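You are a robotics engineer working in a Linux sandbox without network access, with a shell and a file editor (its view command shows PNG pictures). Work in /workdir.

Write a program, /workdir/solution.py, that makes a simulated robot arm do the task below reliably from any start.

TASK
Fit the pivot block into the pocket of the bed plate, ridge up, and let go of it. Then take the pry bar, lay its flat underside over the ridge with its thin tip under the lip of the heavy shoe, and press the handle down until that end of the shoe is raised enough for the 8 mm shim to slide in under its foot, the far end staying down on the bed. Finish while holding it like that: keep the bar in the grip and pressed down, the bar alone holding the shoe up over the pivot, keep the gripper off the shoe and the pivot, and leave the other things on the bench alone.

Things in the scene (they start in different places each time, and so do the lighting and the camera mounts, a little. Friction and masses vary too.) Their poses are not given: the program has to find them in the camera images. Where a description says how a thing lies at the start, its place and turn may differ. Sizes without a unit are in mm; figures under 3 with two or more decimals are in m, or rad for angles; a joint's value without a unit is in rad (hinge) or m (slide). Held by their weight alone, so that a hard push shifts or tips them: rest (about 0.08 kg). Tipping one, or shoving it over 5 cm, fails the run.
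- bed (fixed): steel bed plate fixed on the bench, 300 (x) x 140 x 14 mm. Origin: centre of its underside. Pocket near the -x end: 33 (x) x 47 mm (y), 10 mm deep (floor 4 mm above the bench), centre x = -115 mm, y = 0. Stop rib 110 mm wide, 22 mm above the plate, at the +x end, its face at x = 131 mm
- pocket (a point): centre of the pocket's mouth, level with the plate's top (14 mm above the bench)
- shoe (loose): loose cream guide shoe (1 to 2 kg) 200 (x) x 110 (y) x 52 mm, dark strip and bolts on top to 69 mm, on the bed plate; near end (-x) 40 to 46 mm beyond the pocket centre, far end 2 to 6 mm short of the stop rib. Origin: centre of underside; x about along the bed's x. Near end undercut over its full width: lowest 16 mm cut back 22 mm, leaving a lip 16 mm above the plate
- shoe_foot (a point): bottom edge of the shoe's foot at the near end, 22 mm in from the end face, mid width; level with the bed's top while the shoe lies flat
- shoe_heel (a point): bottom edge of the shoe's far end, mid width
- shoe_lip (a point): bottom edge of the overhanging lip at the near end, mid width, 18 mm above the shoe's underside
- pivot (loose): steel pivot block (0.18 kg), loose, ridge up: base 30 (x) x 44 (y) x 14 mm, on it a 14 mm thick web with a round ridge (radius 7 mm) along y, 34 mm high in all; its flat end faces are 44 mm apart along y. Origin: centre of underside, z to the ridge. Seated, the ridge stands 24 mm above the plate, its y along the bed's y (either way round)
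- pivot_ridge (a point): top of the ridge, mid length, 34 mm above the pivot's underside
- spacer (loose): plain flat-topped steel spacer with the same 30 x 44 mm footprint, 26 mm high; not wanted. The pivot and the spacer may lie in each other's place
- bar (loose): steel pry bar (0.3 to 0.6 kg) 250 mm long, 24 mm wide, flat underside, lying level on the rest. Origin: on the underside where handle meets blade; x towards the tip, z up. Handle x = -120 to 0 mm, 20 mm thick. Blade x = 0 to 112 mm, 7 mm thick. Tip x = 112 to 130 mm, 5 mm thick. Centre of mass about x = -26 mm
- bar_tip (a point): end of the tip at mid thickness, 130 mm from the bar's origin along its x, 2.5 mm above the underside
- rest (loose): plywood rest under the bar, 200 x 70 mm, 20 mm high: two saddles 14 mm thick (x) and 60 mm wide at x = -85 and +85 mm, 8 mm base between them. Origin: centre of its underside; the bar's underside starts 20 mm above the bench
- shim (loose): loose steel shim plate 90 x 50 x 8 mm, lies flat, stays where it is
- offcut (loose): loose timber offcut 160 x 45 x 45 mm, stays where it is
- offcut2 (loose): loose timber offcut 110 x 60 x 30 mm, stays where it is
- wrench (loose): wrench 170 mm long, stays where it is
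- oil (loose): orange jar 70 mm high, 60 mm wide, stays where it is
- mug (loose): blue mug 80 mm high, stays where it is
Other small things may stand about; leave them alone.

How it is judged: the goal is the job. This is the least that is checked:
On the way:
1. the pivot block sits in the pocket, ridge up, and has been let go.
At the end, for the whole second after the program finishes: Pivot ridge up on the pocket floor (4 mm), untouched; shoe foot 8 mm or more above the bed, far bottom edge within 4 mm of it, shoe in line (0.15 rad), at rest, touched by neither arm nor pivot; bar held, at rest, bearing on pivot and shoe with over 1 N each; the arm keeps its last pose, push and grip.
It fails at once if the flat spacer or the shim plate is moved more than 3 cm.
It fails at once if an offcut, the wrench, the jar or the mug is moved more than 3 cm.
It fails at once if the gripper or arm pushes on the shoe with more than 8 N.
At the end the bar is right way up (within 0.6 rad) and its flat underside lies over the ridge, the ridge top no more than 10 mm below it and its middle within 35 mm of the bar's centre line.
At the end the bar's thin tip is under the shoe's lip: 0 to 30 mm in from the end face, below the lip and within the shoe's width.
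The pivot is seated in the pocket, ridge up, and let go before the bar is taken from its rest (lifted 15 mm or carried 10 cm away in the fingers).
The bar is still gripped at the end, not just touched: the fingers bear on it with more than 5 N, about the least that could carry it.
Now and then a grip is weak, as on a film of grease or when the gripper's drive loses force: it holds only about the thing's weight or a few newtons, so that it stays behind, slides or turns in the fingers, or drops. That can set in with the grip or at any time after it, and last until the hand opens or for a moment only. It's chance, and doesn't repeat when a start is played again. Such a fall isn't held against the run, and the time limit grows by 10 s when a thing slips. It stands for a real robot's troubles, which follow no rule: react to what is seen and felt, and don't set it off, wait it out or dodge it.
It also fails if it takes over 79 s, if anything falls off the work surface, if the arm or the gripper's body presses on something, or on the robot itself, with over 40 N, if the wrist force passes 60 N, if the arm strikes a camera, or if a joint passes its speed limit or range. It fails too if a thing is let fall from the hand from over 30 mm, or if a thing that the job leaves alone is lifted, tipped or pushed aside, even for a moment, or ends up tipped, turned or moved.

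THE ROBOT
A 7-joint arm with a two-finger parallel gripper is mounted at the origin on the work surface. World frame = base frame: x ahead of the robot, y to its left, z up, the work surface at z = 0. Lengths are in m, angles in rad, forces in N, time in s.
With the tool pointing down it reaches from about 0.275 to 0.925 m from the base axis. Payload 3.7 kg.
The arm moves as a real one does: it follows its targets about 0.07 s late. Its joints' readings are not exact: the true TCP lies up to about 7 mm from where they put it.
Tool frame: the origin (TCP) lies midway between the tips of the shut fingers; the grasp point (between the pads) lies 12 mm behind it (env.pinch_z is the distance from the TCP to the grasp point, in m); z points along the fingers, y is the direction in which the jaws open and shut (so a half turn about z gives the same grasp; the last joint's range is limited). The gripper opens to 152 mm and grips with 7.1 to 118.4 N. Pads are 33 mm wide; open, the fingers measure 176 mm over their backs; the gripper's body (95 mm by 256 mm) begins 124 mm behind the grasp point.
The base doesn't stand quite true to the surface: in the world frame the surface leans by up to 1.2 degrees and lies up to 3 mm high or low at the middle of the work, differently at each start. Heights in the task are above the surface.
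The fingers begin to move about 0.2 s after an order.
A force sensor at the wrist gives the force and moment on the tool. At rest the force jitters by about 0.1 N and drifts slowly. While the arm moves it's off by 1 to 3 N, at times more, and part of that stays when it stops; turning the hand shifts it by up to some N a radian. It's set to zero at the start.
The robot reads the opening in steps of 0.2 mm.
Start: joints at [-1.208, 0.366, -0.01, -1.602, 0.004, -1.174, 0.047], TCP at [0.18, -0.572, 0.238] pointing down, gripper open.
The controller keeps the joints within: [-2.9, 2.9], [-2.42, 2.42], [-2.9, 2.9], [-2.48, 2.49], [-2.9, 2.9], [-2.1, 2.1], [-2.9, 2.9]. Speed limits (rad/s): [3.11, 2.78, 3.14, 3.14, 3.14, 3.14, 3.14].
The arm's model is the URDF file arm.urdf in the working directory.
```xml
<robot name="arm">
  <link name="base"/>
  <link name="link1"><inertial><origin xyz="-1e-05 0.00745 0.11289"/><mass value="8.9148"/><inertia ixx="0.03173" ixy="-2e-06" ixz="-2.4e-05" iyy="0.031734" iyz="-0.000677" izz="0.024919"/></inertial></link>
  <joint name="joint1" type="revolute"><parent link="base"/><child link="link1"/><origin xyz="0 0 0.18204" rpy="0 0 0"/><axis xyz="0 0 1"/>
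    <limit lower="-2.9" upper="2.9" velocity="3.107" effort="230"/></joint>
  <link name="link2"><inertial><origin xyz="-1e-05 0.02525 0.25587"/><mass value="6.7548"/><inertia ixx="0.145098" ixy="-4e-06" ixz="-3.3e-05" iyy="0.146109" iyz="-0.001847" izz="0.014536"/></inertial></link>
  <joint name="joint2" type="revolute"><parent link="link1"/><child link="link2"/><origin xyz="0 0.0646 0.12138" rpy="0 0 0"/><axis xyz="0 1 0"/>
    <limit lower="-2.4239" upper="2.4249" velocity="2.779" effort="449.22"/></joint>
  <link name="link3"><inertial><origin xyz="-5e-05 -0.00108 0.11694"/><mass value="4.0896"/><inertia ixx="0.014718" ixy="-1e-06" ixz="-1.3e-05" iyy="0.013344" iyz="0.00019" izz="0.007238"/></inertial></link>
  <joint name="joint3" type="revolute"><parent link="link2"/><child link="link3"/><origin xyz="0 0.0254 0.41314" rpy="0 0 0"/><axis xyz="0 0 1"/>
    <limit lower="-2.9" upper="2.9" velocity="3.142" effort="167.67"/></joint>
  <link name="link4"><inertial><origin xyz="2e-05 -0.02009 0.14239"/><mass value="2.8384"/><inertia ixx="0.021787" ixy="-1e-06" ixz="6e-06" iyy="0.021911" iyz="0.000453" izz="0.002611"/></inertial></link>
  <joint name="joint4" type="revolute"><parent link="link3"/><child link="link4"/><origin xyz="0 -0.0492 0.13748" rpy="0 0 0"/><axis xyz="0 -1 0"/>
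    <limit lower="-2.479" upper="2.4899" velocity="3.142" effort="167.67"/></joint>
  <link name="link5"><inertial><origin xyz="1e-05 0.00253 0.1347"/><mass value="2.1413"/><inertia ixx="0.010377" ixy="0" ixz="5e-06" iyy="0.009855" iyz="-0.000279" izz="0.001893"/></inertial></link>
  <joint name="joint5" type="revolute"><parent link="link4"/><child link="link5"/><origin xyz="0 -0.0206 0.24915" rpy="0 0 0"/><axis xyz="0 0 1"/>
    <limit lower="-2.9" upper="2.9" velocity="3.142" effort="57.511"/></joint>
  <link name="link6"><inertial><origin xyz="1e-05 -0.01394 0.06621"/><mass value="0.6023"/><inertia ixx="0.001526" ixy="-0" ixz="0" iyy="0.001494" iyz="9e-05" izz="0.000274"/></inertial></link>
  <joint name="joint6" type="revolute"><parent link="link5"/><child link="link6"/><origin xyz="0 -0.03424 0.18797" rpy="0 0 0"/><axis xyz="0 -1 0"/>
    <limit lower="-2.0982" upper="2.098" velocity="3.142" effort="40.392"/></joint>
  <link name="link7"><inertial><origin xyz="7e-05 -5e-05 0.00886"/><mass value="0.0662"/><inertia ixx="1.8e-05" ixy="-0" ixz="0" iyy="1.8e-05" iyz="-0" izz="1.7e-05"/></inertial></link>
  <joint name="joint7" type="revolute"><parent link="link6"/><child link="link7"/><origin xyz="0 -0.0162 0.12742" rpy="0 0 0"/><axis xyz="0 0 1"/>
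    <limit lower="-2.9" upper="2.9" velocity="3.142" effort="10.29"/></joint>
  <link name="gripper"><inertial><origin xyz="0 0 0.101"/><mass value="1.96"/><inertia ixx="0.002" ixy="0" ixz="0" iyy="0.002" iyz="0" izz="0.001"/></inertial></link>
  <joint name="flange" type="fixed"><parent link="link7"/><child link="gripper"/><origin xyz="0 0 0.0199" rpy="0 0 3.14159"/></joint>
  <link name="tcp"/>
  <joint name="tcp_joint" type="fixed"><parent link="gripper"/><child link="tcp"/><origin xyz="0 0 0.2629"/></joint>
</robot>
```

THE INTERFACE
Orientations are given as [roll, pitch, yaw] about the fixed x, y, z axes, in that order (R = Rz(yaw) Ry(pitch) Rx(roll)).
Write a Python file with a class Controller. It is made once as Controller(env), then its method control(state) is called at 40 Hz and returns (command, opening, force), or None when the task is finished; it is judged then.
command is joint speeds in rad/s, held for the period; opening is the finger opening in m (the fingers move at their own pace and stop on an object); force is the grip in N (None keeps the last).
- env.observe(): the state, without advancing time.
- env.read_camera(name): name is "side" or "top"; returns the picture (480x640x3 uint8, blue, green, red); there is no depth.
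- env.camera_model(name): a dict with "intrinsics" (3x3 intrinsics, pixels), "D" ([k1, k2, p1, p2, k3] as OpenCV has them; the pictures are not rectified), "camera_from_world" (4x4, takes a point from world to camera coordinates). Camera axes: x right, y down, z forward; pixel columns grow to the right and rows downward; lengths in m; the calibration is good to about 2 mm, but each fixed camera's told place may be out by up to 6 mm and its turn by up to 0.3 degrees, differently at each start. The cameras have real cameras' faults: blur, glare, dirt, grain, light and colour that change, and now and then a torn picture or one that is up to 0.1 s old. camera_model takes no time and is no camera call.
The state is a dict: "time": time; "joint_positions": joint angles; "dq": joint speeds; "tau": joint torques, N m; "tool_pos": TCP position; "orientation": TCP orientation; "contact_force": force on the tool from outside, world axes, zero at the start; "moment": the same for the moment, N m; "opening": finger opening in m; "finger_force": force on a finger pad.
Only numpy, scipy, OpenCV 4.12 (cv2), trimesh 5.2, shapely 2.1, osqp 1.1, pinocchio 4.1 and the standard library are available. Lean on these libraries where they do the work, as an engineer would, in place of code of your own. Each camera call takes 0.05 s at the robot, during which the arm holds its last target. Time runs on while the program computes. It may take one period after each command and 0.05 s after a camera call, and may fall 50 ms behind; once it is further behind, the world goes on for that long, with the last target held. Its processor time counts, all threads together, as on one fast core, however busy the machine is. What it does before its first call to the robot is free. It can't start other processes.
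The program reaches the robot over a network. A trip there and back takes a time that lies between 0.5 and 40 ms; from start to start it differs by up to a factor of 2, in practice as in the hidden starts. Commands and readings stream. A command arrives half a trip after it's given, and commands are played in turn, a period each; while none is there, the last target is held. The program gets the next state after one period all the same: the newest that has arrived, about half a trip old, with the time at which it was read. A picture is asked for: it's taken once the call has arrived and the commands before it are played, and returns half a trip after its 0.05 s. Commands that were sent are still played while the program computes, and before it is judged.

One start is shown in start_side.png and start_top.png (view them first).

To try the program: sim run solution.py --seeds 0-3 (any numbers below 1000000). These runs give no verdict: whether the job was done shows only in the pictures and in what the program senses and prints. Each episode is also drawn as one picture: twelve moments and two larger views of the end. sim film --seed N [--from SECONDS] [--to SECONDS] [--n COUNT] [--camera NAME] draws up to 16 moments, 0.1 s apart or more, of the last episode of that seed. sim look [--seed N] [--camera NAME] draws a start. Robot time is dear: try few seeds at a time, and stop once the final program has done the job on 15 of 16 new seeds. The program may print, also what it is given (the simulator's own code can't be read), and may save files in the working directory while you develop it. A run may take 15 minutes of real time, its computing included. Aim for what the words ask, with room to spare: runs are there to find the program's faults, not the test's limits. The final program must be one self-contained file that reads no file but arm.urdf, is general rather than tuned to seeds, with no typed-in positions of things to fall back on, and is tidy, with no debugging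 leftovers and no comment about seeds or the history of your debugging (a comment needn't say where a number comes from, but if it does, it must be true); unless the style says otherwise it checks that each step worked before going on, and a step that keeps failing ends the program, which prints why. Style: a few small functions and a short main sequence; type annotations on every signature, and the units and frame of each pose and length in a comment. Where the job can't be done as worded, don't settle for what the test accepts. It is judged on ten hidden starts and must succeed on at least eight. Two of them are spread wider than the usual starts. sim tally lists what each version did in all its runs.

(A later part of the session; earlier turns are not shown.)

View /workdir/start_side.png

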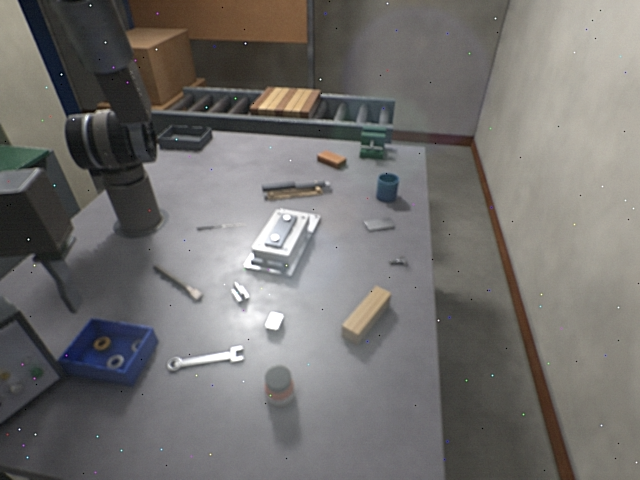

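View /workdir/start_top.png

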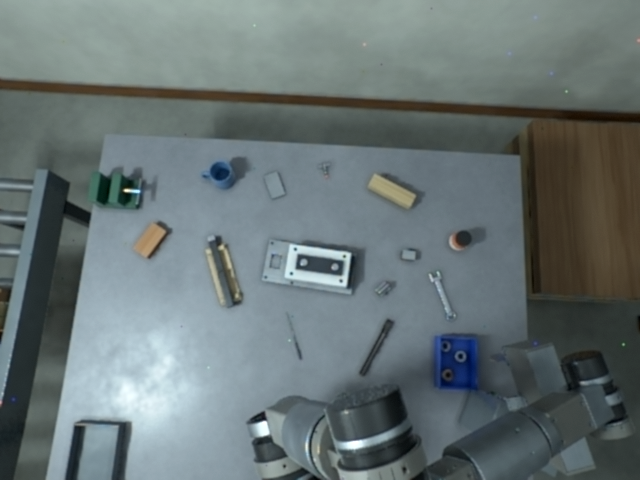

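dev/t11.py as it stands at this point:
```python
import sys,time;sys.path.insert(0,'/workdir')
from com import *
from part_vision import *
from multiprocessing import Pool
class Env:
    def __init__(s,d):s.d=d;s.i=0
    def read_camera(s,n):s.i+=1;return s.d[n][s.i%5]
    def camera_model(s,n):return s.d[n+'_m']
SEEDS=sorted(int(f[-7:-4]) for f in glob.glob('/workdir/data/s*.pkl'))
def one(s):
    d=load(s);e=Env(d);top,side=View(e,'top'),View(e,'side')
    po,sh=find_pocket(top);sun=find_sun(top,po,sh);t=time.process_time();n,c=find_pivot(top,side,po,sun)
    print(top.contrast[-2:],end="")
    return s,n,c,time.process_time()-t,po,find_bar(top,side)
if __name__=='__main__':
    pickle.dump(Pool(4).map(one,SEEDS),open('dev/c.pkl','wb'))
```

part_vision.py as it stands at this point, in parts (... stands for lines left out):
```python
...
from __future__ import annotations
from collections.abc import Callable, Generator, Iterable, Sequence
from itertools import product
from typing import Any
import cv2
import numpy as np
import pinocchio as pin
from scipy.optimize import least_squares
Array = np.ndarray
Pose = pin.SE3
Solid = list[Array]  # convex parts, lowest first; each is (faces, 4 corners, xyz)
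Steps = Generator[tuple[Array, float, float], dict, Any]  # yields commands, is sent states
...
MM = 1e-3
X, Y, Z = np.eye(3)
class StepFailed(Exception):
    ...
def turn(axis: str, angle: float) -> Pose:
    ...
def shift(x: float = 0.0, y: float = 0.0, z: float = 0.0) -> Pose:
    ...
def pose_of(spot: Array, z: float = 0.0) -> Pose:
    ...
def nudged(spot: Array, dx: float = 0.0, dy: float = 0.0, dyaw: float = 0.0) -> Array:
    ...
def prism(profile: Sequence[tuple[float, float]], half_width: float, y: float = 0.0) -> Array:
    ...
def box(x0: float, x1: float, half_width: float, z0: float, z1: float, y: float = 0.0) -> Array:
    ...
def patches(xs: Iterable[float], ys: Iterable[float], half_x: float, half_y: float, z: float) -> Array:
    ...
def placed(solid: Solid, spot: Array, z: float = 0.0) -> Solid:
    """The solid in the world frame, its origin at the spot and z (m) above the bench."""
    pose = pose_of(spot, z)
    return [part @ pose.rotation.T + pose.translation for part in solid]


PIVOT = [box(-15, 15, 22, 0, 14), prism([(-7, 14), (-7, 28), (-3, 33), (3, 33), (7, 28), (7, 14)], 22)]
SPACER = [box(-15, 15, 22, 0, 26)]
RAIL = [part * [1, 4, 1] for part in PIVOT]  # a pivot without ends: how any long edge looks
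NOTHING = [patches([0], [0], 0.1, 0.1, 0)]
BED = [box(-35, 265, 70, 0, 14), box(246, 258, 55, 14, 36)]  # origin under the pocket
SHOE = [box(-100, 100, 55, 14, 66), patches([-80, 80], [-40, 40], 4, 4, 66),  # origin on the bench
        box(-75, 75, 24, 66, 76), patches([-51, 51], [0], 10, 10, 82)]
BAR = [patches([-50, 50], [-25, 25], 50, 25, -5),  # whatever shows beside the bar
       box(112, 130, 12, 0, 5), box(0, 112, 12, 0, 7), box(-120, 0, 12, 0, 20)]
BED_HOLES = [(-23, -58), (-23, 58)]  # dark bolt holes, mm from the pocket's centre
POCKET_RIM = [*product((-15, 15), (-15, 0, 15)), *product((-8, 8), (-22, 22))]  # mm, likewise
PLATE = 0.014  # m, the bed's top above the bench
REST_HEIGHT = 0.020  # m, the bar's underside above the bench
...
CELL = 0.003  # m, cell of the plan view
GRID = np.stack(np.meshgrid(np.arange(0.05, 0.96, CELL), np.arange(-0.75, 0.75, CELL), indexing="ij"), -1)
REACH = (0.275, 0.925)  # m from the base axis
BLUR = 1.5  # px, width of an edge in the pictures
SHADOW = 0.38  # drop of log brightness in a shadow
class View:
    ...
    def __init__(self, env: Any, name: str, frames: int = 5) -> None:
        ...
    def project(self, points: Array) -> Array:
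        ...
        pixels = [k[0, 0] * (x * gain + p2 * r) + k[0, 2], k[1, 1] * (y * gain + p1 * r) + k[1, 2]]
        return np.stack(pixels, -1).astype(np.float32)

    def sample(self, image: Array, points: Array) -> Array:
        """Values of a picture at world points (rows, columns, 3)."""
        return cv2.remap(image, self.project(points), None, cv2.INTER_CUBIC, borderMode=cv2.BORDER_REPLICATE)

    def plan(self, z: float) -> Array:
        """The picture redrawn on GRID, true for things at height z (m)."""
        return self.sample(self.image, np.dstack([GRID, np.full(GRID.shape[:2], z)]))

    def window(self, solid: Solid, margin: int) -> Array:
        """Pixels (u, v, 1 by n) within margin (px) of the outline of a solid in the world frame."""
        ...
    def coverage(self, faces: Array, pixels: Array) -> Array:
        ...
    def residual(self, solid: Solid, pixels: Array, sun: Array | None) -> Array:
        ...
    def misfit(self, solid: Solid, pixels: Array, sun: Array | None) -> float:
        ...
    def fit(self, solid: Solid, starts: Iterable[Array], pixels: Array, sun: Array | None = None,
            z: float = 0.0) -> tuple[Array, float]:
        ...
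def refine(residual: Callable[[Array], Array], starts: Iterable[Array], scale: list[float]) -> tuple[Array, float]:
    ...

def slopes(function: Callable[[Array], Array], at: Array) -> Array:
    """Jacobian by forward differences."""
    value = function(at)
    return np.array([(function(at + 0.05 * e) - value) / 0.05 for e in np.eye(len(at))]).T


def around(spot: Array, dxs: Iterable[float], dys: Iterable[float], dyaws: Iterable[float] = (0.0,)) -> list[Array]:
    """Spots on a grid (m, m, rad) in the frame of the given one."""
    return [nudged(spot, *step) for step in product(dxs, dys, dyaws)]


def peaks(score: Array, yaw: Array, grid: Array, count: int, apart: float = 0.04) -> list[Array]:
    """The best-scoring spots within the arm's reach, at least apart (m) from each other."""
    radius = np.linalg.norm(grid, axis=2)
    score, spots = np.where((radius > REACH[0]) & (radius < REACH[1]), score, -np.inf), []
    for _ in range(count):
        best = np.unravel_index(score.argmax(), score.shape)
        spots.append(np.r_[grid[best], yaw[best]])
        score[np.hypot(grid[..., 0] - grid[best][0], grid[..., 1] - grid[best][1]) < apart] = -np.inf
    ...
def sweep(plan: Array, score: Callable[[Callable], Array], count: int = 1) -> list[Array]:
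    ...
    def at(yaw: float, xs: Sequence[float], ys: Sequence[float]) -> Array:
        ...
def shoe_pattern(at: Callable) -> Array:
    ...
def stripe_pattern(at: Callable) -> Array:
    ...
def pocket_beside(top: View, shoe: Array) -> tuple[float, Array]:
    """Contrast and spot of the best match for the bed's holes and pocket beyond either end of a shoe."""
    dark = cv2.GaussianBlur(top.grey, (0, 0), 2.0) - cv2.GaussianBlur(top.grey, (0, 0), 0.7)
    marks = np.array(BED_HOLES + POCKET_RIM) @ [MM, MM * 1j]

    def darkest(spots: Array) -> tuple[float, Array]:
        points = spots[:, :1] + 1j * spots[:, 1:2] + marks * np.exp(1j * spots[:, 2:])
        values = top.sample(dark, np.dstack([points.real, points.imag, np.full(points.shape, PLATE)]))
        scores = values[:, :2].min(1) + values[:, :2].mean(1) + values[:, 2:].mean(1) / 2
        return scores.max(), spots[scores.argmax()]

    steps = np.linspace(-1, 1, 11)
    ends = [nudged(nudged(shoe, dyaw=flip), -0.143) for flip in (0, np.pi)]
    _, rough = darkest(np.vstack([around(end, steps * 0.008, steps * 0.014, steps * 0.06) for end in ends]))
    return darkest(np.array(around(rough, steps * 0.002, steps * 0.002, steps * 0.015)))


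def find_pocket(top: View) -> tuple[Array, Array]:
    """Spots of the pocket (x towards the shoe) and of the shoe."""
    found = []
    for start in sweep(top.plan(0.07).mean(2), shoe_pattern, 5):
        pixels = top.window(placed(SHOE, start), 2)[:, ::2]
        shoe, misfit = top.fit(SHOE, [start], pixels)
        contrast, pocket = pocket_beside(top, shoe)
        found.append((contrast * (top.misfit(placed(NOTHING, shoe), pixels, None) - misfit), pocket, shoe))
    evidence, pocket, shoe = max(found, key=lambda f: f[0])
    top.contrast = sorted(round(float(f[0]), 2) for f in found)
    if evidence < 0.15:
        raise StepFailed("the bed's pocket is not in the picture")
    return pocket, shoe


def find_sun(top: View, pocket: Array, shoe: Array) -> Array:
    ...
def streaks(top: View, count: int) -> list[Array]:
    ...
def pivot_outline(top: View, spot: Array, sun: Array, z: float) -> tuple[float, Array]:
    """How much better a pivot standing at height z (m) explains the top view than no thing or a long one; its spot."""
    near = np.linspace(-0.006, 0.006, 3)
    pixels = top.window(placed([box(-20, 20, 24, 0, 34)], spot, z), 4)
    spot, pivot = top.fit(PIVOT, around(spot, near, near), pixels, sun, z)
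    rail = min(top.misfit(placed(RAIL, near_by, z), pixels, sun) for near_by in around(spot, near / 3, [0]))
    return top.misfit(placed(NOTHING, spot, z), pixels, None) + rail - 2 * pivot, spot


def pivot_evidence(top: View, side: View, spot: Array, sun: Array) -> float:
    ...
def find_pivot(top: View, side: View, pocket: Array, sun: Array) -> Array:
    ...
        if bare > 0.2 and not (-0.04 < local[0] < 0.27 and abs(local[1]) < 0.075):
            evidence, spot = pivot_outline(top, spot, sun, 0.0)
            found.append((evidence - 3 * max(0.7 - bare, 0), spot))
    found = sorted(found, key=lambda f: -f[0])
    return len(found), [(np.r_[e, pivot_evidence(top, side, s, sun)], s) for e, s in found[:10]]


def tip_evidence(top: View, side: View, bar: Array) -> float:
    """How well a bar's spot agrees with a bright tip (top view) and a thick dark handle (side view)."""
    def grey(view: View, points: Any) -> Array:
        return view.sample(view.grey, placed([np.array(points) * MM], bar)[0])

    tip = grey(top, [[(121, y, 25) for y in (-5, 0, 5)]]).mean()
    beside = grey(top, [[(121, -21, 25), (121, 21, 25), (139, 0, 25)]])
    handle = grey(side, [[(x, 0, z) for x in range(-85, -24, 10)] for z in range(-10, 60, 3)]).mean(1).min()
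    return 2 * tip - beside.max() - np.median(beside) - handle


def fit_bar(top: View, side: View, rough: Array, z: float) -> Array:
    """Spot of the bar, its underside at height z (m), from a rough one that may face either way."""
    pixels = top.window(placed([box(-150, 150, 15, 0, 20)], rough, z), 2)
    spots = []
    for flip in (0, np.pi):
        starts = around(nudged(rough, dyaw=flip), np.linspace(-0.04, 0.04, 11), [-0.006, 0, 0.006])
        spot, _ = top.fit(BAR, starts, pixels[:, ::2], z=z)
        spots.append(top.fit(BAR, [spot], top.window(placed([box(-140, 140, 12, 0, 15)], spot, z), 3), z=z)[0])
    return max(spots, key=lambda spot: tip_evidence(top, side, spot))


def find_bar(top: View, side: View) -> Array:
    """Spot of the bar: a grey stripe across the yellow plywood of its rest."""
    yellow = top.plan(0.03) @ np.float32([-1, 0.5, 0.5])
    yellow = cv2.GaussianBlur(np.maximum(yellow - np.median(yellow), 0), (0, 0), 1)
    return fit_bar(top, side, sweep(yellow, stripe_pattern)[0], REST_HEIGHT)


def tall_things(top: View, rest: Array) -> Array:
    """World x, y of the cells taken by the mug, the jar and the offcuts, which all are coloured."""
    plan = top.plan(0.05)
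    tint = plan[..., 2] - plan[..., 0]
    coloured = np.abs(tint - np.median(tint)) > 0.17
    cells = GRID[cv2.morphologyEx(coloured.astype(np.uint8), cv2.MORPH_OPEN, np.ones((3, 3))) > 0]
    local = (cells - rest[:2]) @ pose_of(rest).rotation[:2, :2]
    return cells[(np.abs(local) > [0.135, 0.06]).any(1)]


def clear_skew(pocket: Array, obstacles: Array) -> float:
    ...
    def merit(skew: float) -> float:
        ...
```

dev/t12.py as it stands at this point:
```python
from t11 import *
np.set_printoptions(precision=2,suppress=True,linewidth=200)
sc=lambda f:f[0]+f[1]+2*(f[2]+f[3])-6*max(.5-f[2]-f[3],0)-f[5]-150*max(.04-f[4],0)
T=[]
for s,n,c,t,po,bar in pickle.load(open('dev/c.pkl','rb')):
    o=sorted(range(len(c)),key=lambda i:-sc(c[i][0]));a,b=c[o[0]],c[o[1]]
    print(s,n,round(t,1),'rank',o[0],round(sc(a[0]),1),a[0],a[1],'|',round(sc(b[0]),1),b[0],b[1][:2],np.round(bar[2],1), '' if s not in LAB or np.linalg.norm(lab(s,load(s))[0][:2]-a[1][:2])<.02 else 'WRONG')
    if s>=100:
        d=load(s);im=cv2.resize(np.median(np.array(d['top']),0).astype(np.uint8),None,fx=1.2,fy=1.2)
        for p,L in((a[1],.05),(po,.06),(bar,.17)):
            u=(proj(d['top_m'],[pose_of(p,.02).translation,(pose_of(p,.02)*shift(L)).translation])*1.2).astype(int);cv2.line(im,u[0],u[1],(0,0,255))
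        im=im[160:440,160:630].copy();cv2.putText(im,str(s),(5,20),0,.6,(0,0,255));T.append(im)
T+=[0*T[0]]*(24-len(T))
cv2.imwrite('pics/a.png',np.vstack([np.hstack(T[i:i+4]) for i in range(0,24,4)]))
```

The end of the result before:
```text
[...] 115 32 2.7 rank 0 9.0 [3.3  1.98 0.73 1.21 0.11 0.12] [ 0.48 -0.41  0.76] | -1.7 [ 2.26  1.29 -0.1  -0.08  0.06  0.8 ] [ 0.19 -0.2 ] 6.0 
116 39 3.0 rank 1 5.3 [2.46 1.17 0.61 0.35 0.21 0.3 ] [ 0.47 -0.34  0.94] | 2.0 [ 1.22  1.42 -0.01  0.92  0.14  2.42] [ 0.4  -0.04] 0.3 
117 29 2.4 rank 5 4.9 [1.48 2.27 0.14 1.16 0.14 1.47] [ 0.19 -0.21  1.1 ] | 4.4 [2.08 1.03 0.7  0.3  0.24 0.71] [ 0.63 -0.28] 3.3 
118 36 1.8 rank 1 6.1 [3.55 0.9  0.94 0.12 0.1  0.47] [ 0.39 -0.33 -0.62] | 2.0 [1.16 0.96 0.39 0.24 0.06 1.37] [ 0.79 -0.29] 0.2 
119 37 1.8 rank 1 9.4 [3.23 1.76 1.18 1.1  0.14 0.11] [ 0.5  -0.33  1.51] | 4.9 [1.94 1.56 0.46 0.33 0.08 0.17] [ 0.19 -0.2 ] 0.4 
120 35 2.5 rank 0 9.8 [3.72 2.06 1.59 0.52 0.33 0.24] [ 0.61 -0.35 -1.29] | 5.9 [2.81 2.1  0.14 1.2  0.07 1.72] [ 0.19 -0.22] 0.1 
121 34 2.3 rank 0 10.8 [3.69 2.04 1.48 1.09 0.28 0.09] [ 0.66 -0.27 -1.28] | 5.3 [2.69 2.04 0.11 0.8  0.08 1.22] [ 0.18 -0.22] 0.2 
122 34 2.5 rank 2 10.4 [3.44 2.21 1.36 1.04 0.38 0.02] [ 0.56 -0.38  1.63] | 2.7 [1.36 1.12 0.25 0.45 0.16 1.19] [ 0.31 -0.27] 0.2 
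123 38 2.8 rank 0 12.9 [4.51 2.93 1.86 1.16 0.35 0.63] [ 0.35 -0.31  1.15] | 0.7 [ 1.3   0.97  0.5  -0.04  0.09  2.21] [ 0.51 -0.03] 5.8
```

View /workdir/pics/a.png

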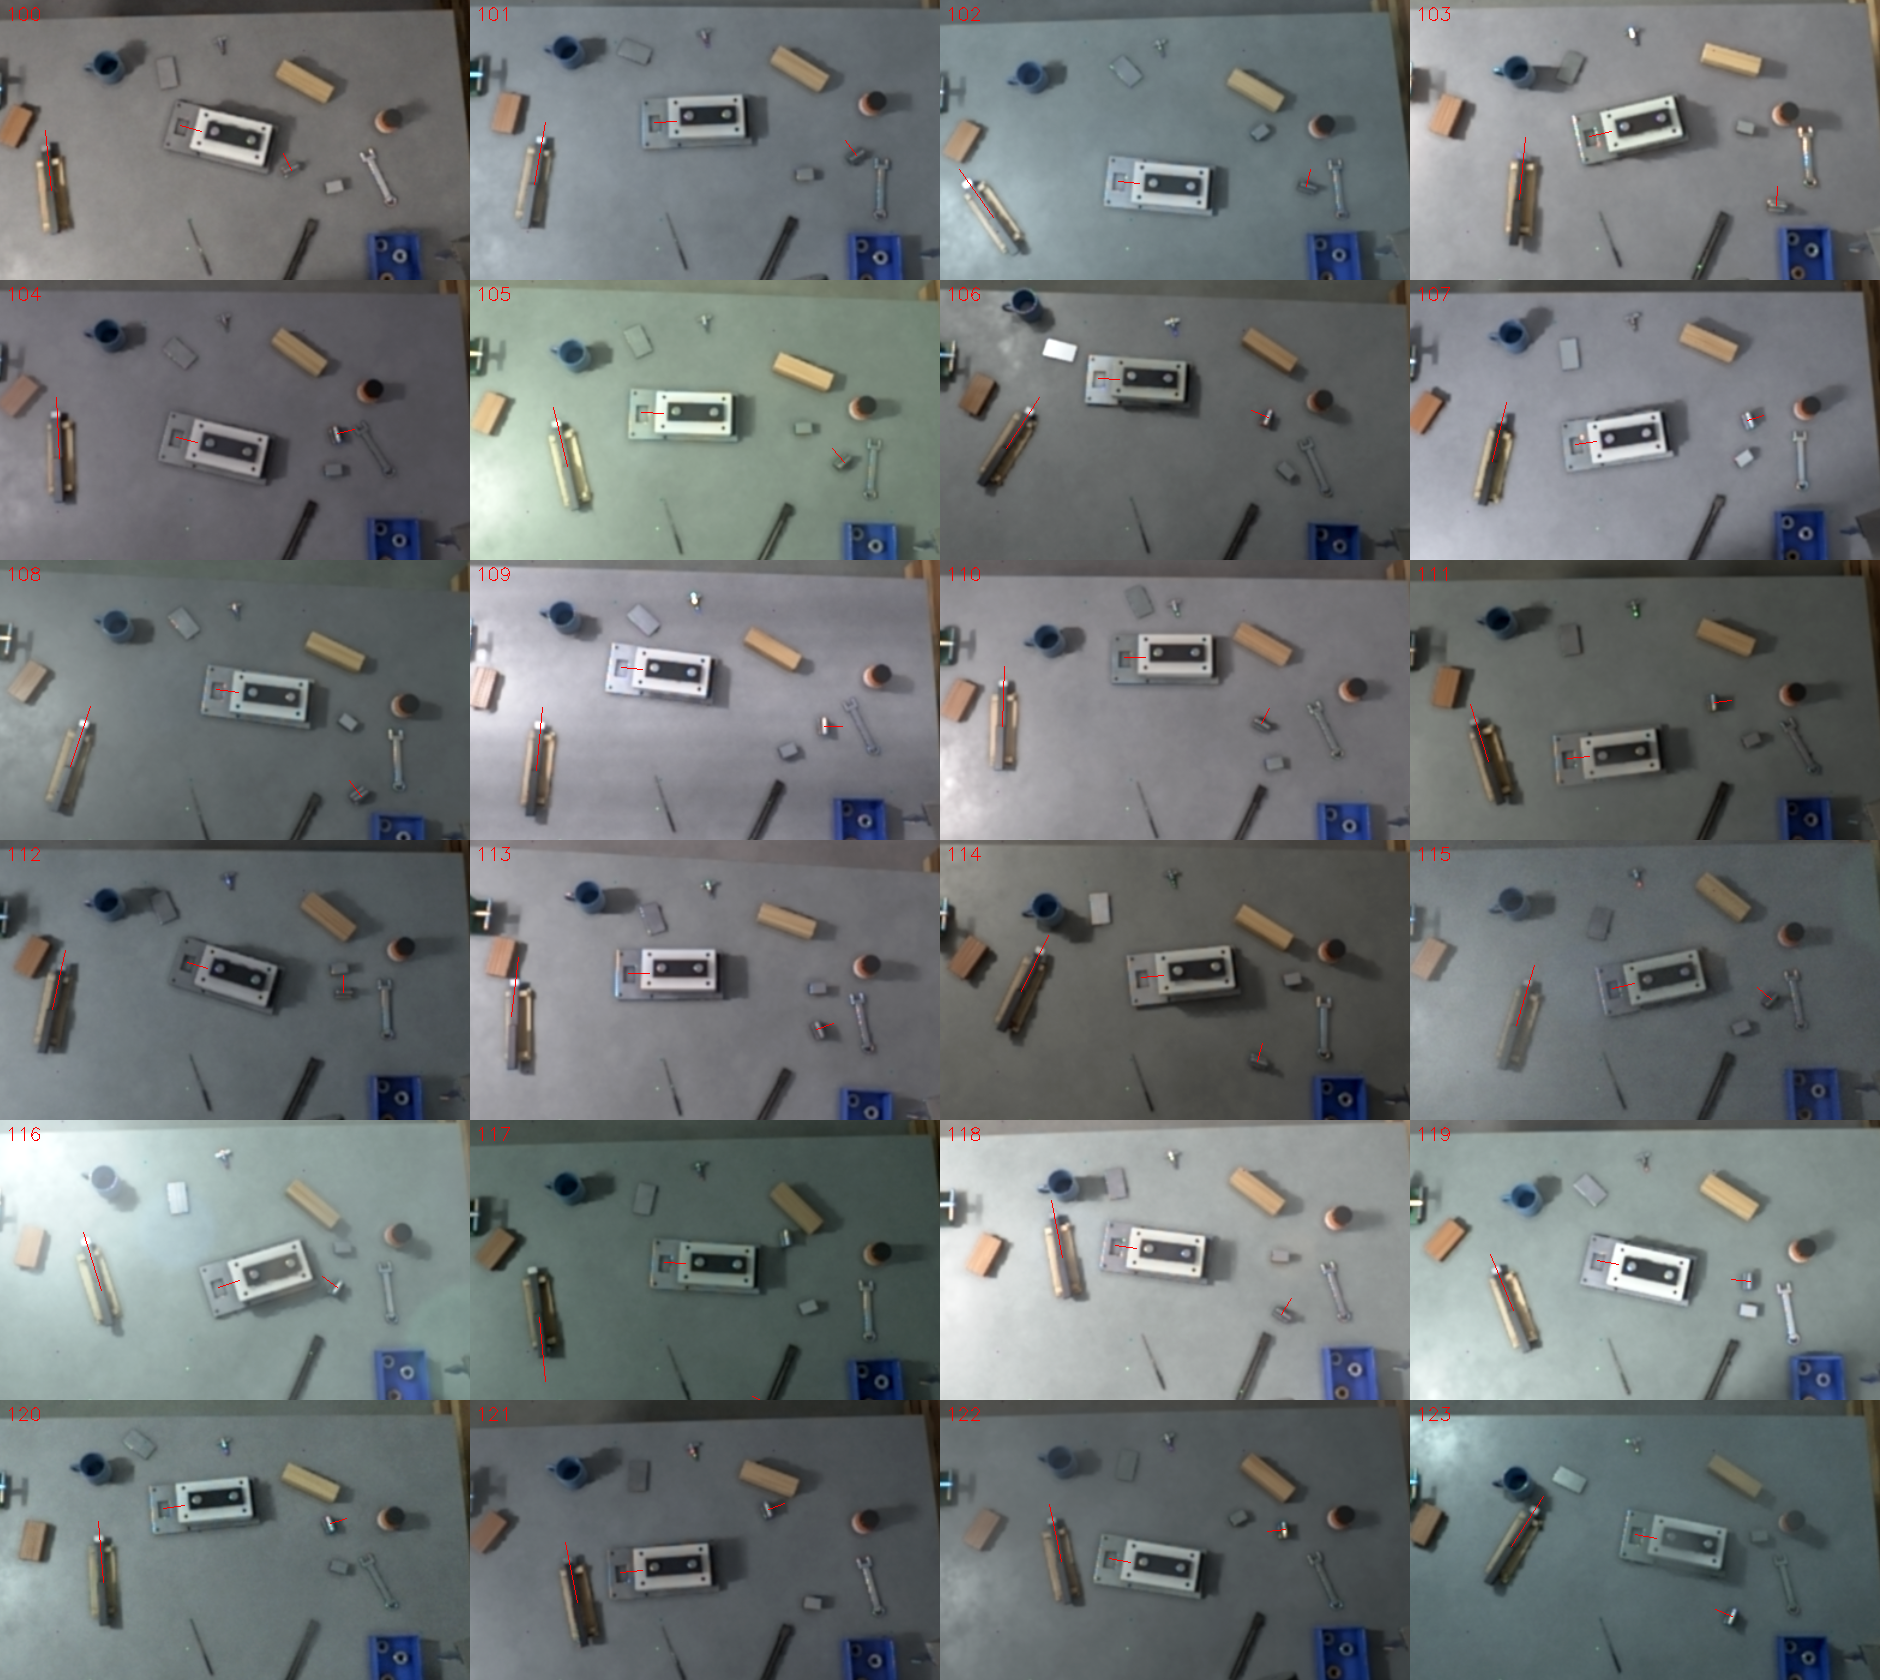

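```bash
cd /workdir; python3 - <<'E'
s=open('part_vision.py').read()
s=s.replace('RAIL = [part * [1, 4, 1] for part in PIVOT]  # a pivot without ends: how any long edge looks','RAIL = [part * [1, 3, 1] + [0, 0.044, 0] for part in PIVOT]  # a pivot that runs on at one end, as long tools do')
s=s.replace("for near_by in around(spot, near / 3, [0]))","for near_by in around(spot, near / 3, [0], [0, np.pi]))")
s=s.replace("    top.contrast = sorted(round(float(f[0]), 2) for f in found)\n","")
s=s.replace("return top.misfit(placed(NOTHING, spot, z), pixels, None) + rail - 2 * pivot, spot","return top.misfit(placed(NOTHING, spot, z), pixels, None) + 2 * rail - 3 * pivot, spot")
open('part_vision.py','w').write(s)
E
sed -i '/top.contrast/d' dev/t11.py; export OPENBLAS_NUM_THREADS=1; python3 dev/t11.py; python3 dev/t12.py | awk '{for(i=1;i<=NF;i++)if($i=="|")print $6-$(i+1),$0}' | sort -n | head -9
cat > dev/t14.py <<'E'
from t11 import *
import part_vision as V
old=V.tip_evidence
def te(top,side,bar):
    def grey(view, points): return view.sample(view.grey, placed([np.array(points) * MM], bar)[0])
    tip = grey(top, [[(121, y, 25) for y in (-5, 0, 5)]]).mean()
    beside = grey(top, [[(121, -21, 25), (121, 21, 25), (139, 0, 25)]])
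    handle = grey(side, [[(x, 0, z) for x in range(-85, -24, 10)] for z in range(-10, 60, 3)]).mean(1).min()
    R.append((bar,tip-beside.max(),tip-np.median(beside),-handle));return old(top,side,bar)
V.tip_evidence=te
for s in SEEDS:
    R=[];e=Env(load(s));top,side=View(e,'top'),View(e,'side');find_bar(top,side)
    if np.cos(R[0][0][2])<0:R=R[::-1]
    d=np.subtract(R[0][1:],R[1][1:]);mid=lambda b:nudged(b,-.004)[:2]
    if d.sum()<.6 or np.linalg.norm(mid(R[0][0])-mid(R[1][0]))>.012:print(s,d.round(2),R[0][0].round(3),R[1][0].round(3))
    if s==117:
        u=side.project(np.r_[R[0][0][:2],.03]).astype(int);a=(np.exp(side.image)-20)[u[1]-40:u[1]+40,u[0]-50:u[0]+50]
        u=top.project(np.r_[R[0][0][:2],.03]).astype(int);b=(np.exp(top.image)-20)[u[1]-40:u[1]+40,u[0]-50:u[0]+50]
        cv2.imwrite('pics/a.png',cv2.resize(np.hstack([a,b*2]).clip(0,255),None,fx=6,fy=6,interpolation=cv2.INTER_CUBIC))
E
python3 dev/t14.py
```

View /workdir/pics/a.png

```text
2.6 100 33 2.5 rank 0 5.6 [2.66 0.8  0.78 0.37 0.12 0.13] [ 0.47 -0.25  0.42] | 3.0 [1.48 1.13 0.45 0.01 0.21 0.34] [0.58 0.5 ] 0.1 
2.7 18 35 3.0 rank 1 5.7 [2.34 1.48 0.63 0.37 0.14 0.1 ] [ 0.42 -0.31  1.47] | 3.0 [0.98 1.06 0.01 0.56 0.15 0.13] [ 0.84 -0.07] 6.2 
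2.9 8 27 2.4 rank 1 6.6 [2.26 1.23 0.8  0.84 0.08 0.13] [ 0.62 -0.25  0.65] | 3.7 [0.33 2.04 0.11 1.1  0.14 1.06] [ 0.19 -0.22] 0.5 
3.1 116 39 3.4 rank 0 5.4 [2.57 1.17 0.61 0.35 0.21 0.3 ] [ 0.47 -0.34  0.94] | 2.3 [0.67 1.13 0.12 0.52 0.13 0.81] [ 0.86 -0.04] 0.3 
3.3 17 32 2.8 rank 1 4.8 [2.29 1.18 0.98 0.09 0.26 0.83] [ 0.36 -0.35 -1.49] | 1.5 [0.5  1.62 0.35 0.   0.12 0.43] [ 0.19 -0.2 ] 5.7 
3.9 103 29 2.6 rank 2 6.7 [1.5  2.46 0.47 0.93 0.13 0.03] [ 0.36 -0.42 -0.1 ] | 2.8 [1.14 0.65 0.71 0.1  0.21 0.64] [0.48 0.07] 6.2 
4 117 29 2.8 rank 1 4.4 [2.06 1.03 0.7  0.3  0.24 0.71] [ 0.63 -0.28 -1.48] | 0.4 [0.14 0.83 0.08 0.32 0.21 0.82] [ 0.49 -0.49] 3.3 
5 13 40 3.0 rank 0 6.7 [3.08 1.6  0.77 0.32 0.17 0.13] [ 0.5  -0.34 -1.32] | 1.7 [0.45 0.91 0.17 0.49 0.21 1.02] [0.25 0.01] 6.1 
5.4 119 37 3.0 rank 1 9.1 [2.88 1.76 1.18 1.1  0.14 0.11] [ 0.5  -0.33  1.51] | 3.7 [0.74 1.56 0.46 0.33 0.08 0.17] [ 0.19 -0.2 ] 0.4 
1 [0.19 0.19 0.14] [0.476 0.264 0.191] [0.483 0.266 3.319]
5 [0.21 0.21 0.15] [0.479 0.252 6.12 ] [0.469 0.254 2.936]
10 [0.04 0.04 0.31] [0.518 0.326 6.117] [0.51  0.328 2.943]
17 [-0.09 -0.07  0.51] [0.513 0.365 5.748] [0.505 0.37  2.584]
108 [0.7  0.67 0.98] [0.38  0.367 6.062] [0.393 0.363 2.891]
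116 [0.   0.19 0.38] [0.475 0.295 0.313] [0.481 0.294 3.472]
117 [-0.93 -0.31  0.98] [0.429 0.404 0.11 ] [0.433 0.402 3.267]
[ WARN:0@15.638] global loadsave.cpp:1063 imwrite_ Unsupported depth image for selected encoder is fallbacked to CV_8U.
```

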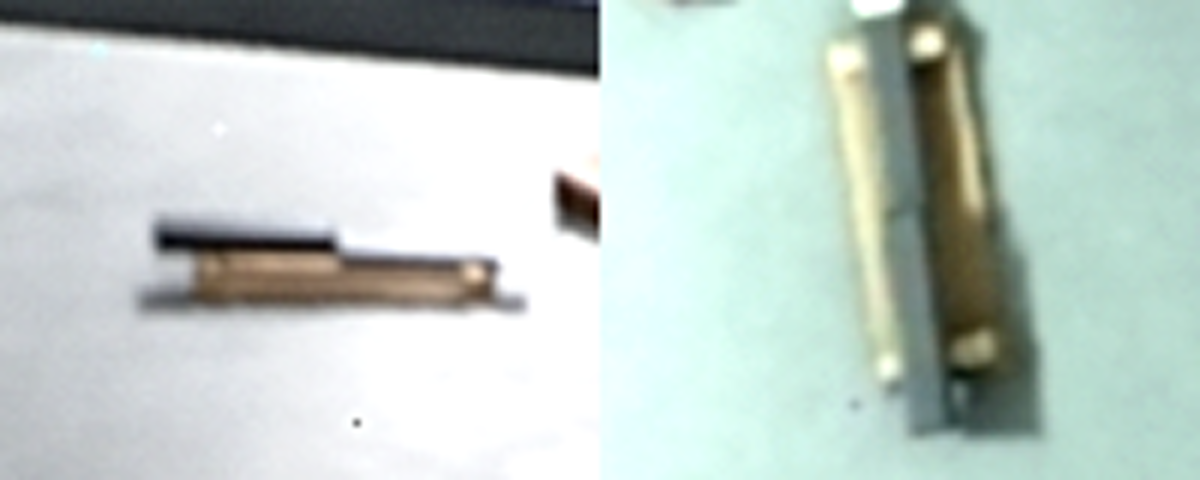

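```bash
cd /workdir; python3 - <<'E'
s=open('part_vision.py').read()
a=s.index("def fit_bar");b=s.index("def find_bar")
s=s[:a]+'''def bar_ends(top: View, bar: Array, z: float) -> float:
    """Step in brightness at both ends of the bar's dark length: out to the bright tip and out to the bench."""
    points = np.array([[(x, y, up) for y in (-6, 0, 6)] for x, up in ((117, 6), (107, 6), (-125, 18), (-115, 18))])
    tip, blade, bench, handle = top.sample(top.grey, placed([points * MM], bar, z)[0]).mean(1)
    return tip - blade + (bench - handle) / 2


def fit_bar(top: View, side: View, rough: Array, z: float) -> Array:
    """Spot of the bar, its underside at height z (m), from a rough one that may face either way."""
    spots = []
    for spot in around(rough, [0], [0], [0, np.pi]):
        for slide in (0.045, 0.02):
            pixels = top.window(placed([box(-130, 130, 12, 0, 15)], spot, z), 3)
            spot, _ = top.fit(BAR, around(spot, [0], [-0.005, 0, 0.005]), pixels, z=z)
            spot = max(around(spot, np.arange(-slide, slide, MM), [0]), key=lambda s: bar_ends(top, s, z))
        spots.append(spot)
    return max(spots, key=lambda spot: tip_evidence(top, side, spot))


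'''+s[b:]
open('part_vision.py','w').write(s)
s=open('dev/t14.py').read()
s=s[:s.index("    if s==117")].replace("for s in SEEDS:","T=[]\nfor s in SEEDS:")+'''    X,Y=np.meshgrid(np.arange(-150,160),np.arange(-30,30))
    o=np.exp(top.sample(top.image,placed([np.dstack([X,Y,0*X+27+11*(X<0)])*MM],R[0][0])[0]));o=cv2.normalize(o,None,0,255,cv2.NORM_MINMAX).astype(np.uint8)
    for x in(30,150,262):o[:12,x]=(0,0,255);o[-12:,x]=(0,0,255)
    o[[18,42],::6]=(0,0,255);T.append(o)
cv2.imwrite('pics/a.png',np.vstack([np.hstack(T[i:i+6]) for i in range(0,48,6)]))
'''
open('dev/t14.py','w').write(s)
E
python3 dev/t14.py
```

View /workdir/pics/a.png

```text
5 [0.21 0.21 0.14] [0.478 0.252 6.12 ] [0.471 0.253 2.938]
8 [0.4  0.41 0.63] [0.48  0.355 0.482] [0.468 0.362 3.697]
10 [0.04 0.04 0.31] [0.519 0.326 6.122] [0.511 0.328 2.945]
17 [-0.05  0.02  0.5 ] [0.509 0.368 5.753] [0.503 0.372 2.584]
113 [ 0.4 -0.   0.1] [ 0.435  0.463 -0.031] [0.534 0.458 3.118]
```

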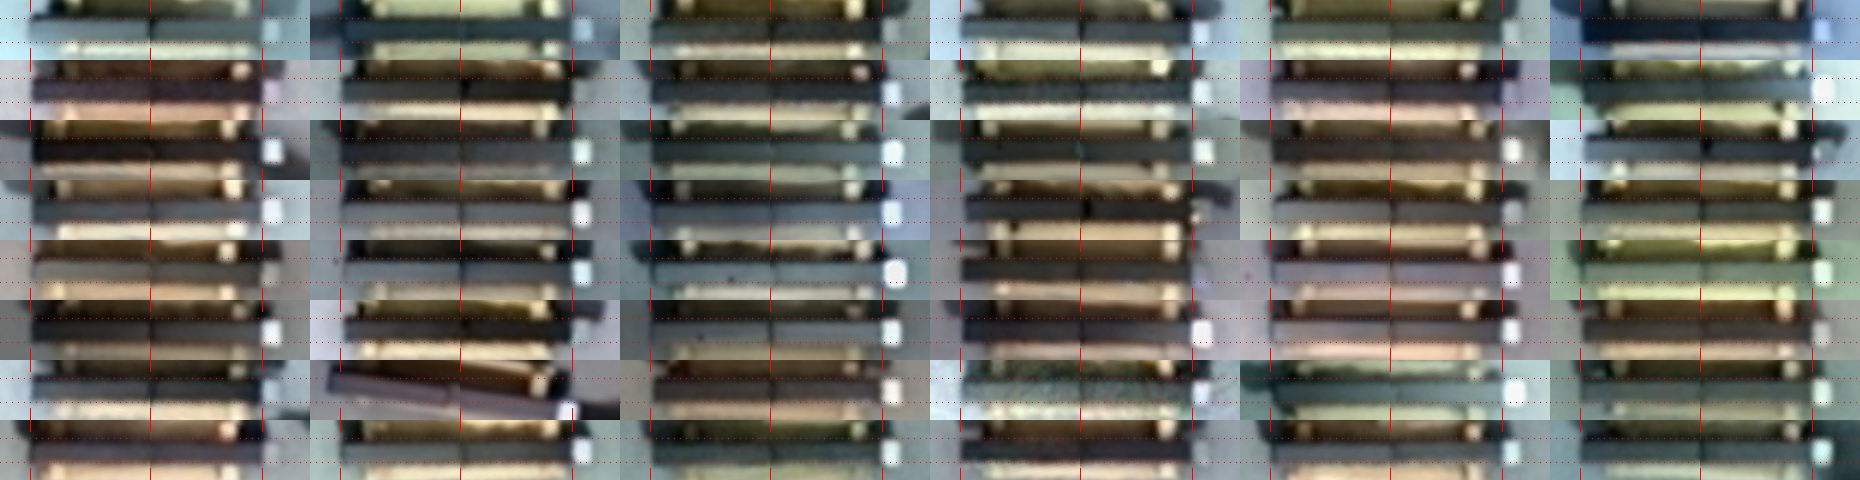

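```bash
cd /workdir; python3 - <<'E'
s=open('part_vision.py').read()
a=s.index("def bar_ends");b=s.index("def find_bar")
s=s[:a]+'''def fit_bar(top: View, side: View, rough: Array, z: float) -> Array:
    """Spot of the bar, its underside at height z (m), from a rough one that may face either way."""
    shade = top.grey + np.maximum(top.image @ YELLOW - np.median(top.image @ YELLOW), 0)
    flanks = [(x, y, 12 if x < 0 else 5) for y in (-17, -7, 17, 7) for x in range(-105, 106, 30)]
    ends = [(x, y, up) for x, up in ((117, 6), (107, 6), (-125, 18), (-115, 18)) for y in (-5, 5)]

    def best(spots: Array) -> Array:
        edges = top.read(shade, spots, flanks, z).reshape(-1, 2, 2, 8)
        tip, blade, bench, handle = top.read(top.grey, spots, ends, z).reshape(-1, 4, 2).mean(2).T
        score = 4 * np.tanh(2 * (edges[:, :, 0] - edges[:, :, 1])).mean((1, 2)) + tip - blade + (bench - handle) / 2
        return spots[score.argmax()]

    steps, spots = np.linspace(-1, 1, 9), []
    for spot in around(rough, [0], [0], [0, np.pi]):
        spot = best(around(spot, np.arange(-0.07, 0.07, 0.004), steps * 0.012, steps * 0.1))
        spots.append(best(around(spot, steps * 0.004, steps * 0.003, steps * 0.025)))
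    return max(spots, key=lambda spot: tip_evidence(top, side, spot, z))


'''+s[b:]
a=s.index("def tip_evidence");b=s.index("def fit_bar")
s=s[:a]+'''def tip_evidence(top: View, side: View, bar: Array, z: float) -> float:
    """How well a bar at this spot and height (m) agrees with a bright tip from above and a thick handle from aside."""
    tip, *beside = top.read(top.grey, bar[None], [(121, 0, 5), (121, -21, 5), (121, 21, 5), (139, 0, 5)], z)[0]
    rows = [(x, 0, up) for up in range(-30, 40, 3) for x in range(-85, -24, 10)]
    handle = side.read(side.grey, bar[None], rows, z).reshape(-1, 7).mean(1).min()
    return 2 * tip - max(beside) - np.median(beside) - handle


'''+s[b:]
s=s.replace('''    def plan(self''','''    def read(self, image: Array, spots: Array, marks: Sequence[tuple], z: float = 0.0) -> Array:
        """Values (spots, marks) of a picture at marks given in mm in each spot's frame, raised by z (m)."""
        x, y, up = np.array(marks).T * MM
        flat = spots[:, :1] + 1j * spots[:, 1:2] + (x + 1j * y) * np.exp(1j * spots[:, 2:])
        return self.sample(image, np.dstack([flat.real, flat.imag, np.broadcast_to(up + z, flat.shape)]))

    def plan(self''')
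s=s.replace('''-> list[Array]:
    """Spots on a grid (m, m, rad) in the frame of the given one."""
    return [nudged(spot, *step) for step in product(dxs, dys, dyaws)]''','''-> Array:
    """Spots on a grid (m, m, rad) in the frame of the given one."""
    return spot + np.array([*product(dxs, dys, dyaws)]) @ turn("z", spot[2]).rotation.T''')
s=s.replace('''    marks = np.array(BED_HOLES + POCKET_RIM) @ [MM, MM * 1j]
''','').replace('''        points = spots[:, :1] + 1j * spots[:, 1:2] + marks * np.exp(1j * spots[:, 2:])
        values = top.sample(dark, np.dstack([points.real, points.imag, np.full(points.shape, PLATE)]))
''','''        values = top.read(dark, spots, BED_HOLES + POCKET_RIM, PLATE)
''').replace("darkest(np.array(around(rough, steps * 0.002, steps * 0.002, steps * 0.015)))","darkest(around(rough, steps * 0.002, steps * 0.002, steps * 0.015))")
a=s.index("BAR = [");b=s.index("PLATE = ")
s=s[:a]+'''BED_HOLES = [(-23, -58, 0), (-23, 58, 0)]  # dark bolt holes, mm from the centre of the pocket's mouth
POCKET_RIM = [*product((-15, 15), (-15, 0, 15), [0]), *product((-8, 8), (-22, 22), [0])]  # mm, likewise
'''+s[b:]
s=s.replace("SHADOW = ","YELLOW = np.float32([-1, 0.5, 0.5])  # weights of blue, green and red\nSHADOW = ").replace("top.plan(0.03) @ np.float32([-1, 0.5, 0.5])","top.plan(0.03) @ YELLOW")
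open('part_vision.py','w').write(s)
s=open('dev/t14.py').read()
s=s.replace("def te(top,side,bar):","def te(top,side,bar,z):").replace("old(top,side,bar)","old(top,side,bar,z)")
open('dev/t14.py','w').write(s)
E
python3 dev/t14.py
```

View /workdir/pics/a.png

```text
5 [0.21 0.2  0.16] [0.48  0.251 6.111] [0.47  0.253 2.945]
10 [0.05 0.04 0.3 ] [0.518 0.324 6.136] [0.51  0.325 2.957]
13 [0.41 0.47 0.49] [0.46  0.322 6.08 ] [0.447 0.31  2.882]
14 [0.52 0.5  0.46] [0.439 0.454 0.286] [0.411 0.438 3.502]
17 [-0.07 -0.03  0.48] [0.509 0.365 5.762] [0.501 0.37  2.608]
19 [-0.78 -0.29  1.  ] [0.48  0.36  6.029] [0.473 0.369 2.925]
100 [ 0.  -0.   1.1] [0.454 0.403 0.058] [0.427 0.407 3.269]
102 [0.12 0.47 0.34] [0.382 0.418 0.71 ] [0.364 0.406 3.851]
104 [-0.95 -0.52  0.42] [0.449 0.388 0.064] [0.442 0.388 3.261]
108 [0.03 0.01 0.8 ] [0.395 0.353 5.966] [0.37  0.358 2.956]
113 [0.13 0.15 0.26] [0.427 0.455 0.02 ] [0.538 0.467 3.318]
115 [-0.03  0.01  0.79] [0.442 0.265 5.923] [0.415 0.283 2.856]
116 [-0.11  0.06  0.32] [0.475 0.291 0.348] [0.488 0.298 3.377]
117 [0.64 0.94 0.93] [0.419 0.39  0.046] [0.438 0.391 3.344]
```

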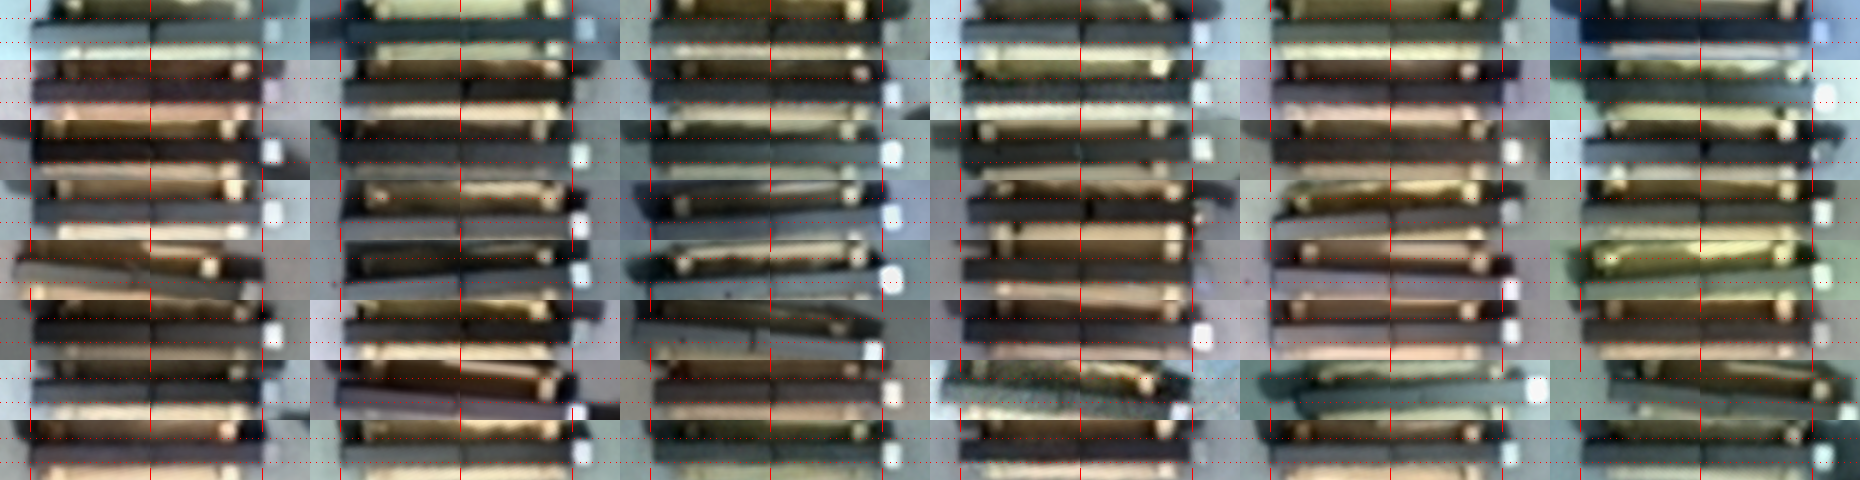

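```bash
cd /workdir; python3 - <<'E'
s=open('part_vision.py').read()
s=s.replace('''    shade = top.grey + np.maximum(top.image @ YELLOW - np.median(top.image @ YELLOW), 0)
''','').replace('''def fit_bar(top: View, side: View, rough: Array, z: float) -> Array:
    """Spot of the bar, its underside at height z (m), from a rough one that may face either way."""''','''def fit_bar(top: View, side: View, shade: Array, z: float) -> Array:
    """Spot of the bar, its underside at about z (m); shade is a top view in which it is lower than its flanks."""
    plan = cv2.GaussianBlur(top.sample(shade, np.dstack([GRID, np.full(GRID.shape[:2], z + 0.01)])), (0, 0), 1)
    rough = sweep(plan, stripe_pattern)[0]''')
s=s.replace("for y in (-17, -7, 17, 7)","for y in (-19, -5, 19, 5)")
a=s.index("    yellow = top.plan(0.03)");b=s.index("def tall_things")
s=s[:a]+'''    yellow = top.image @ YELLOW
    return fit_bar(top, side, 3 * np.maximum(yellow - np.median(top.plan(0) @ YELLOW), 0), REST_HEIGHT)


'''+s[b:]
open('part_vision.py','w').write(s)
E
python3 dev/t14.py
```

View /workdir/pics/a.png

```text
5 [0.2  0.2  0.17] [0.479 0.251 6.105] [0.471 0.252 2.951]
10 [0.04 0.04 0.3 ] [0.521 0.326 6.149] [0.511 0.327 2.982]
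17 [-0.05 -0.03  0.49] [0.509 0.366 5.781] [0.502 0.369 2.602]
113 [0.71 0.55 1.25] [0.423 0.467 0.145] [0.449 0.469 3.168]
```

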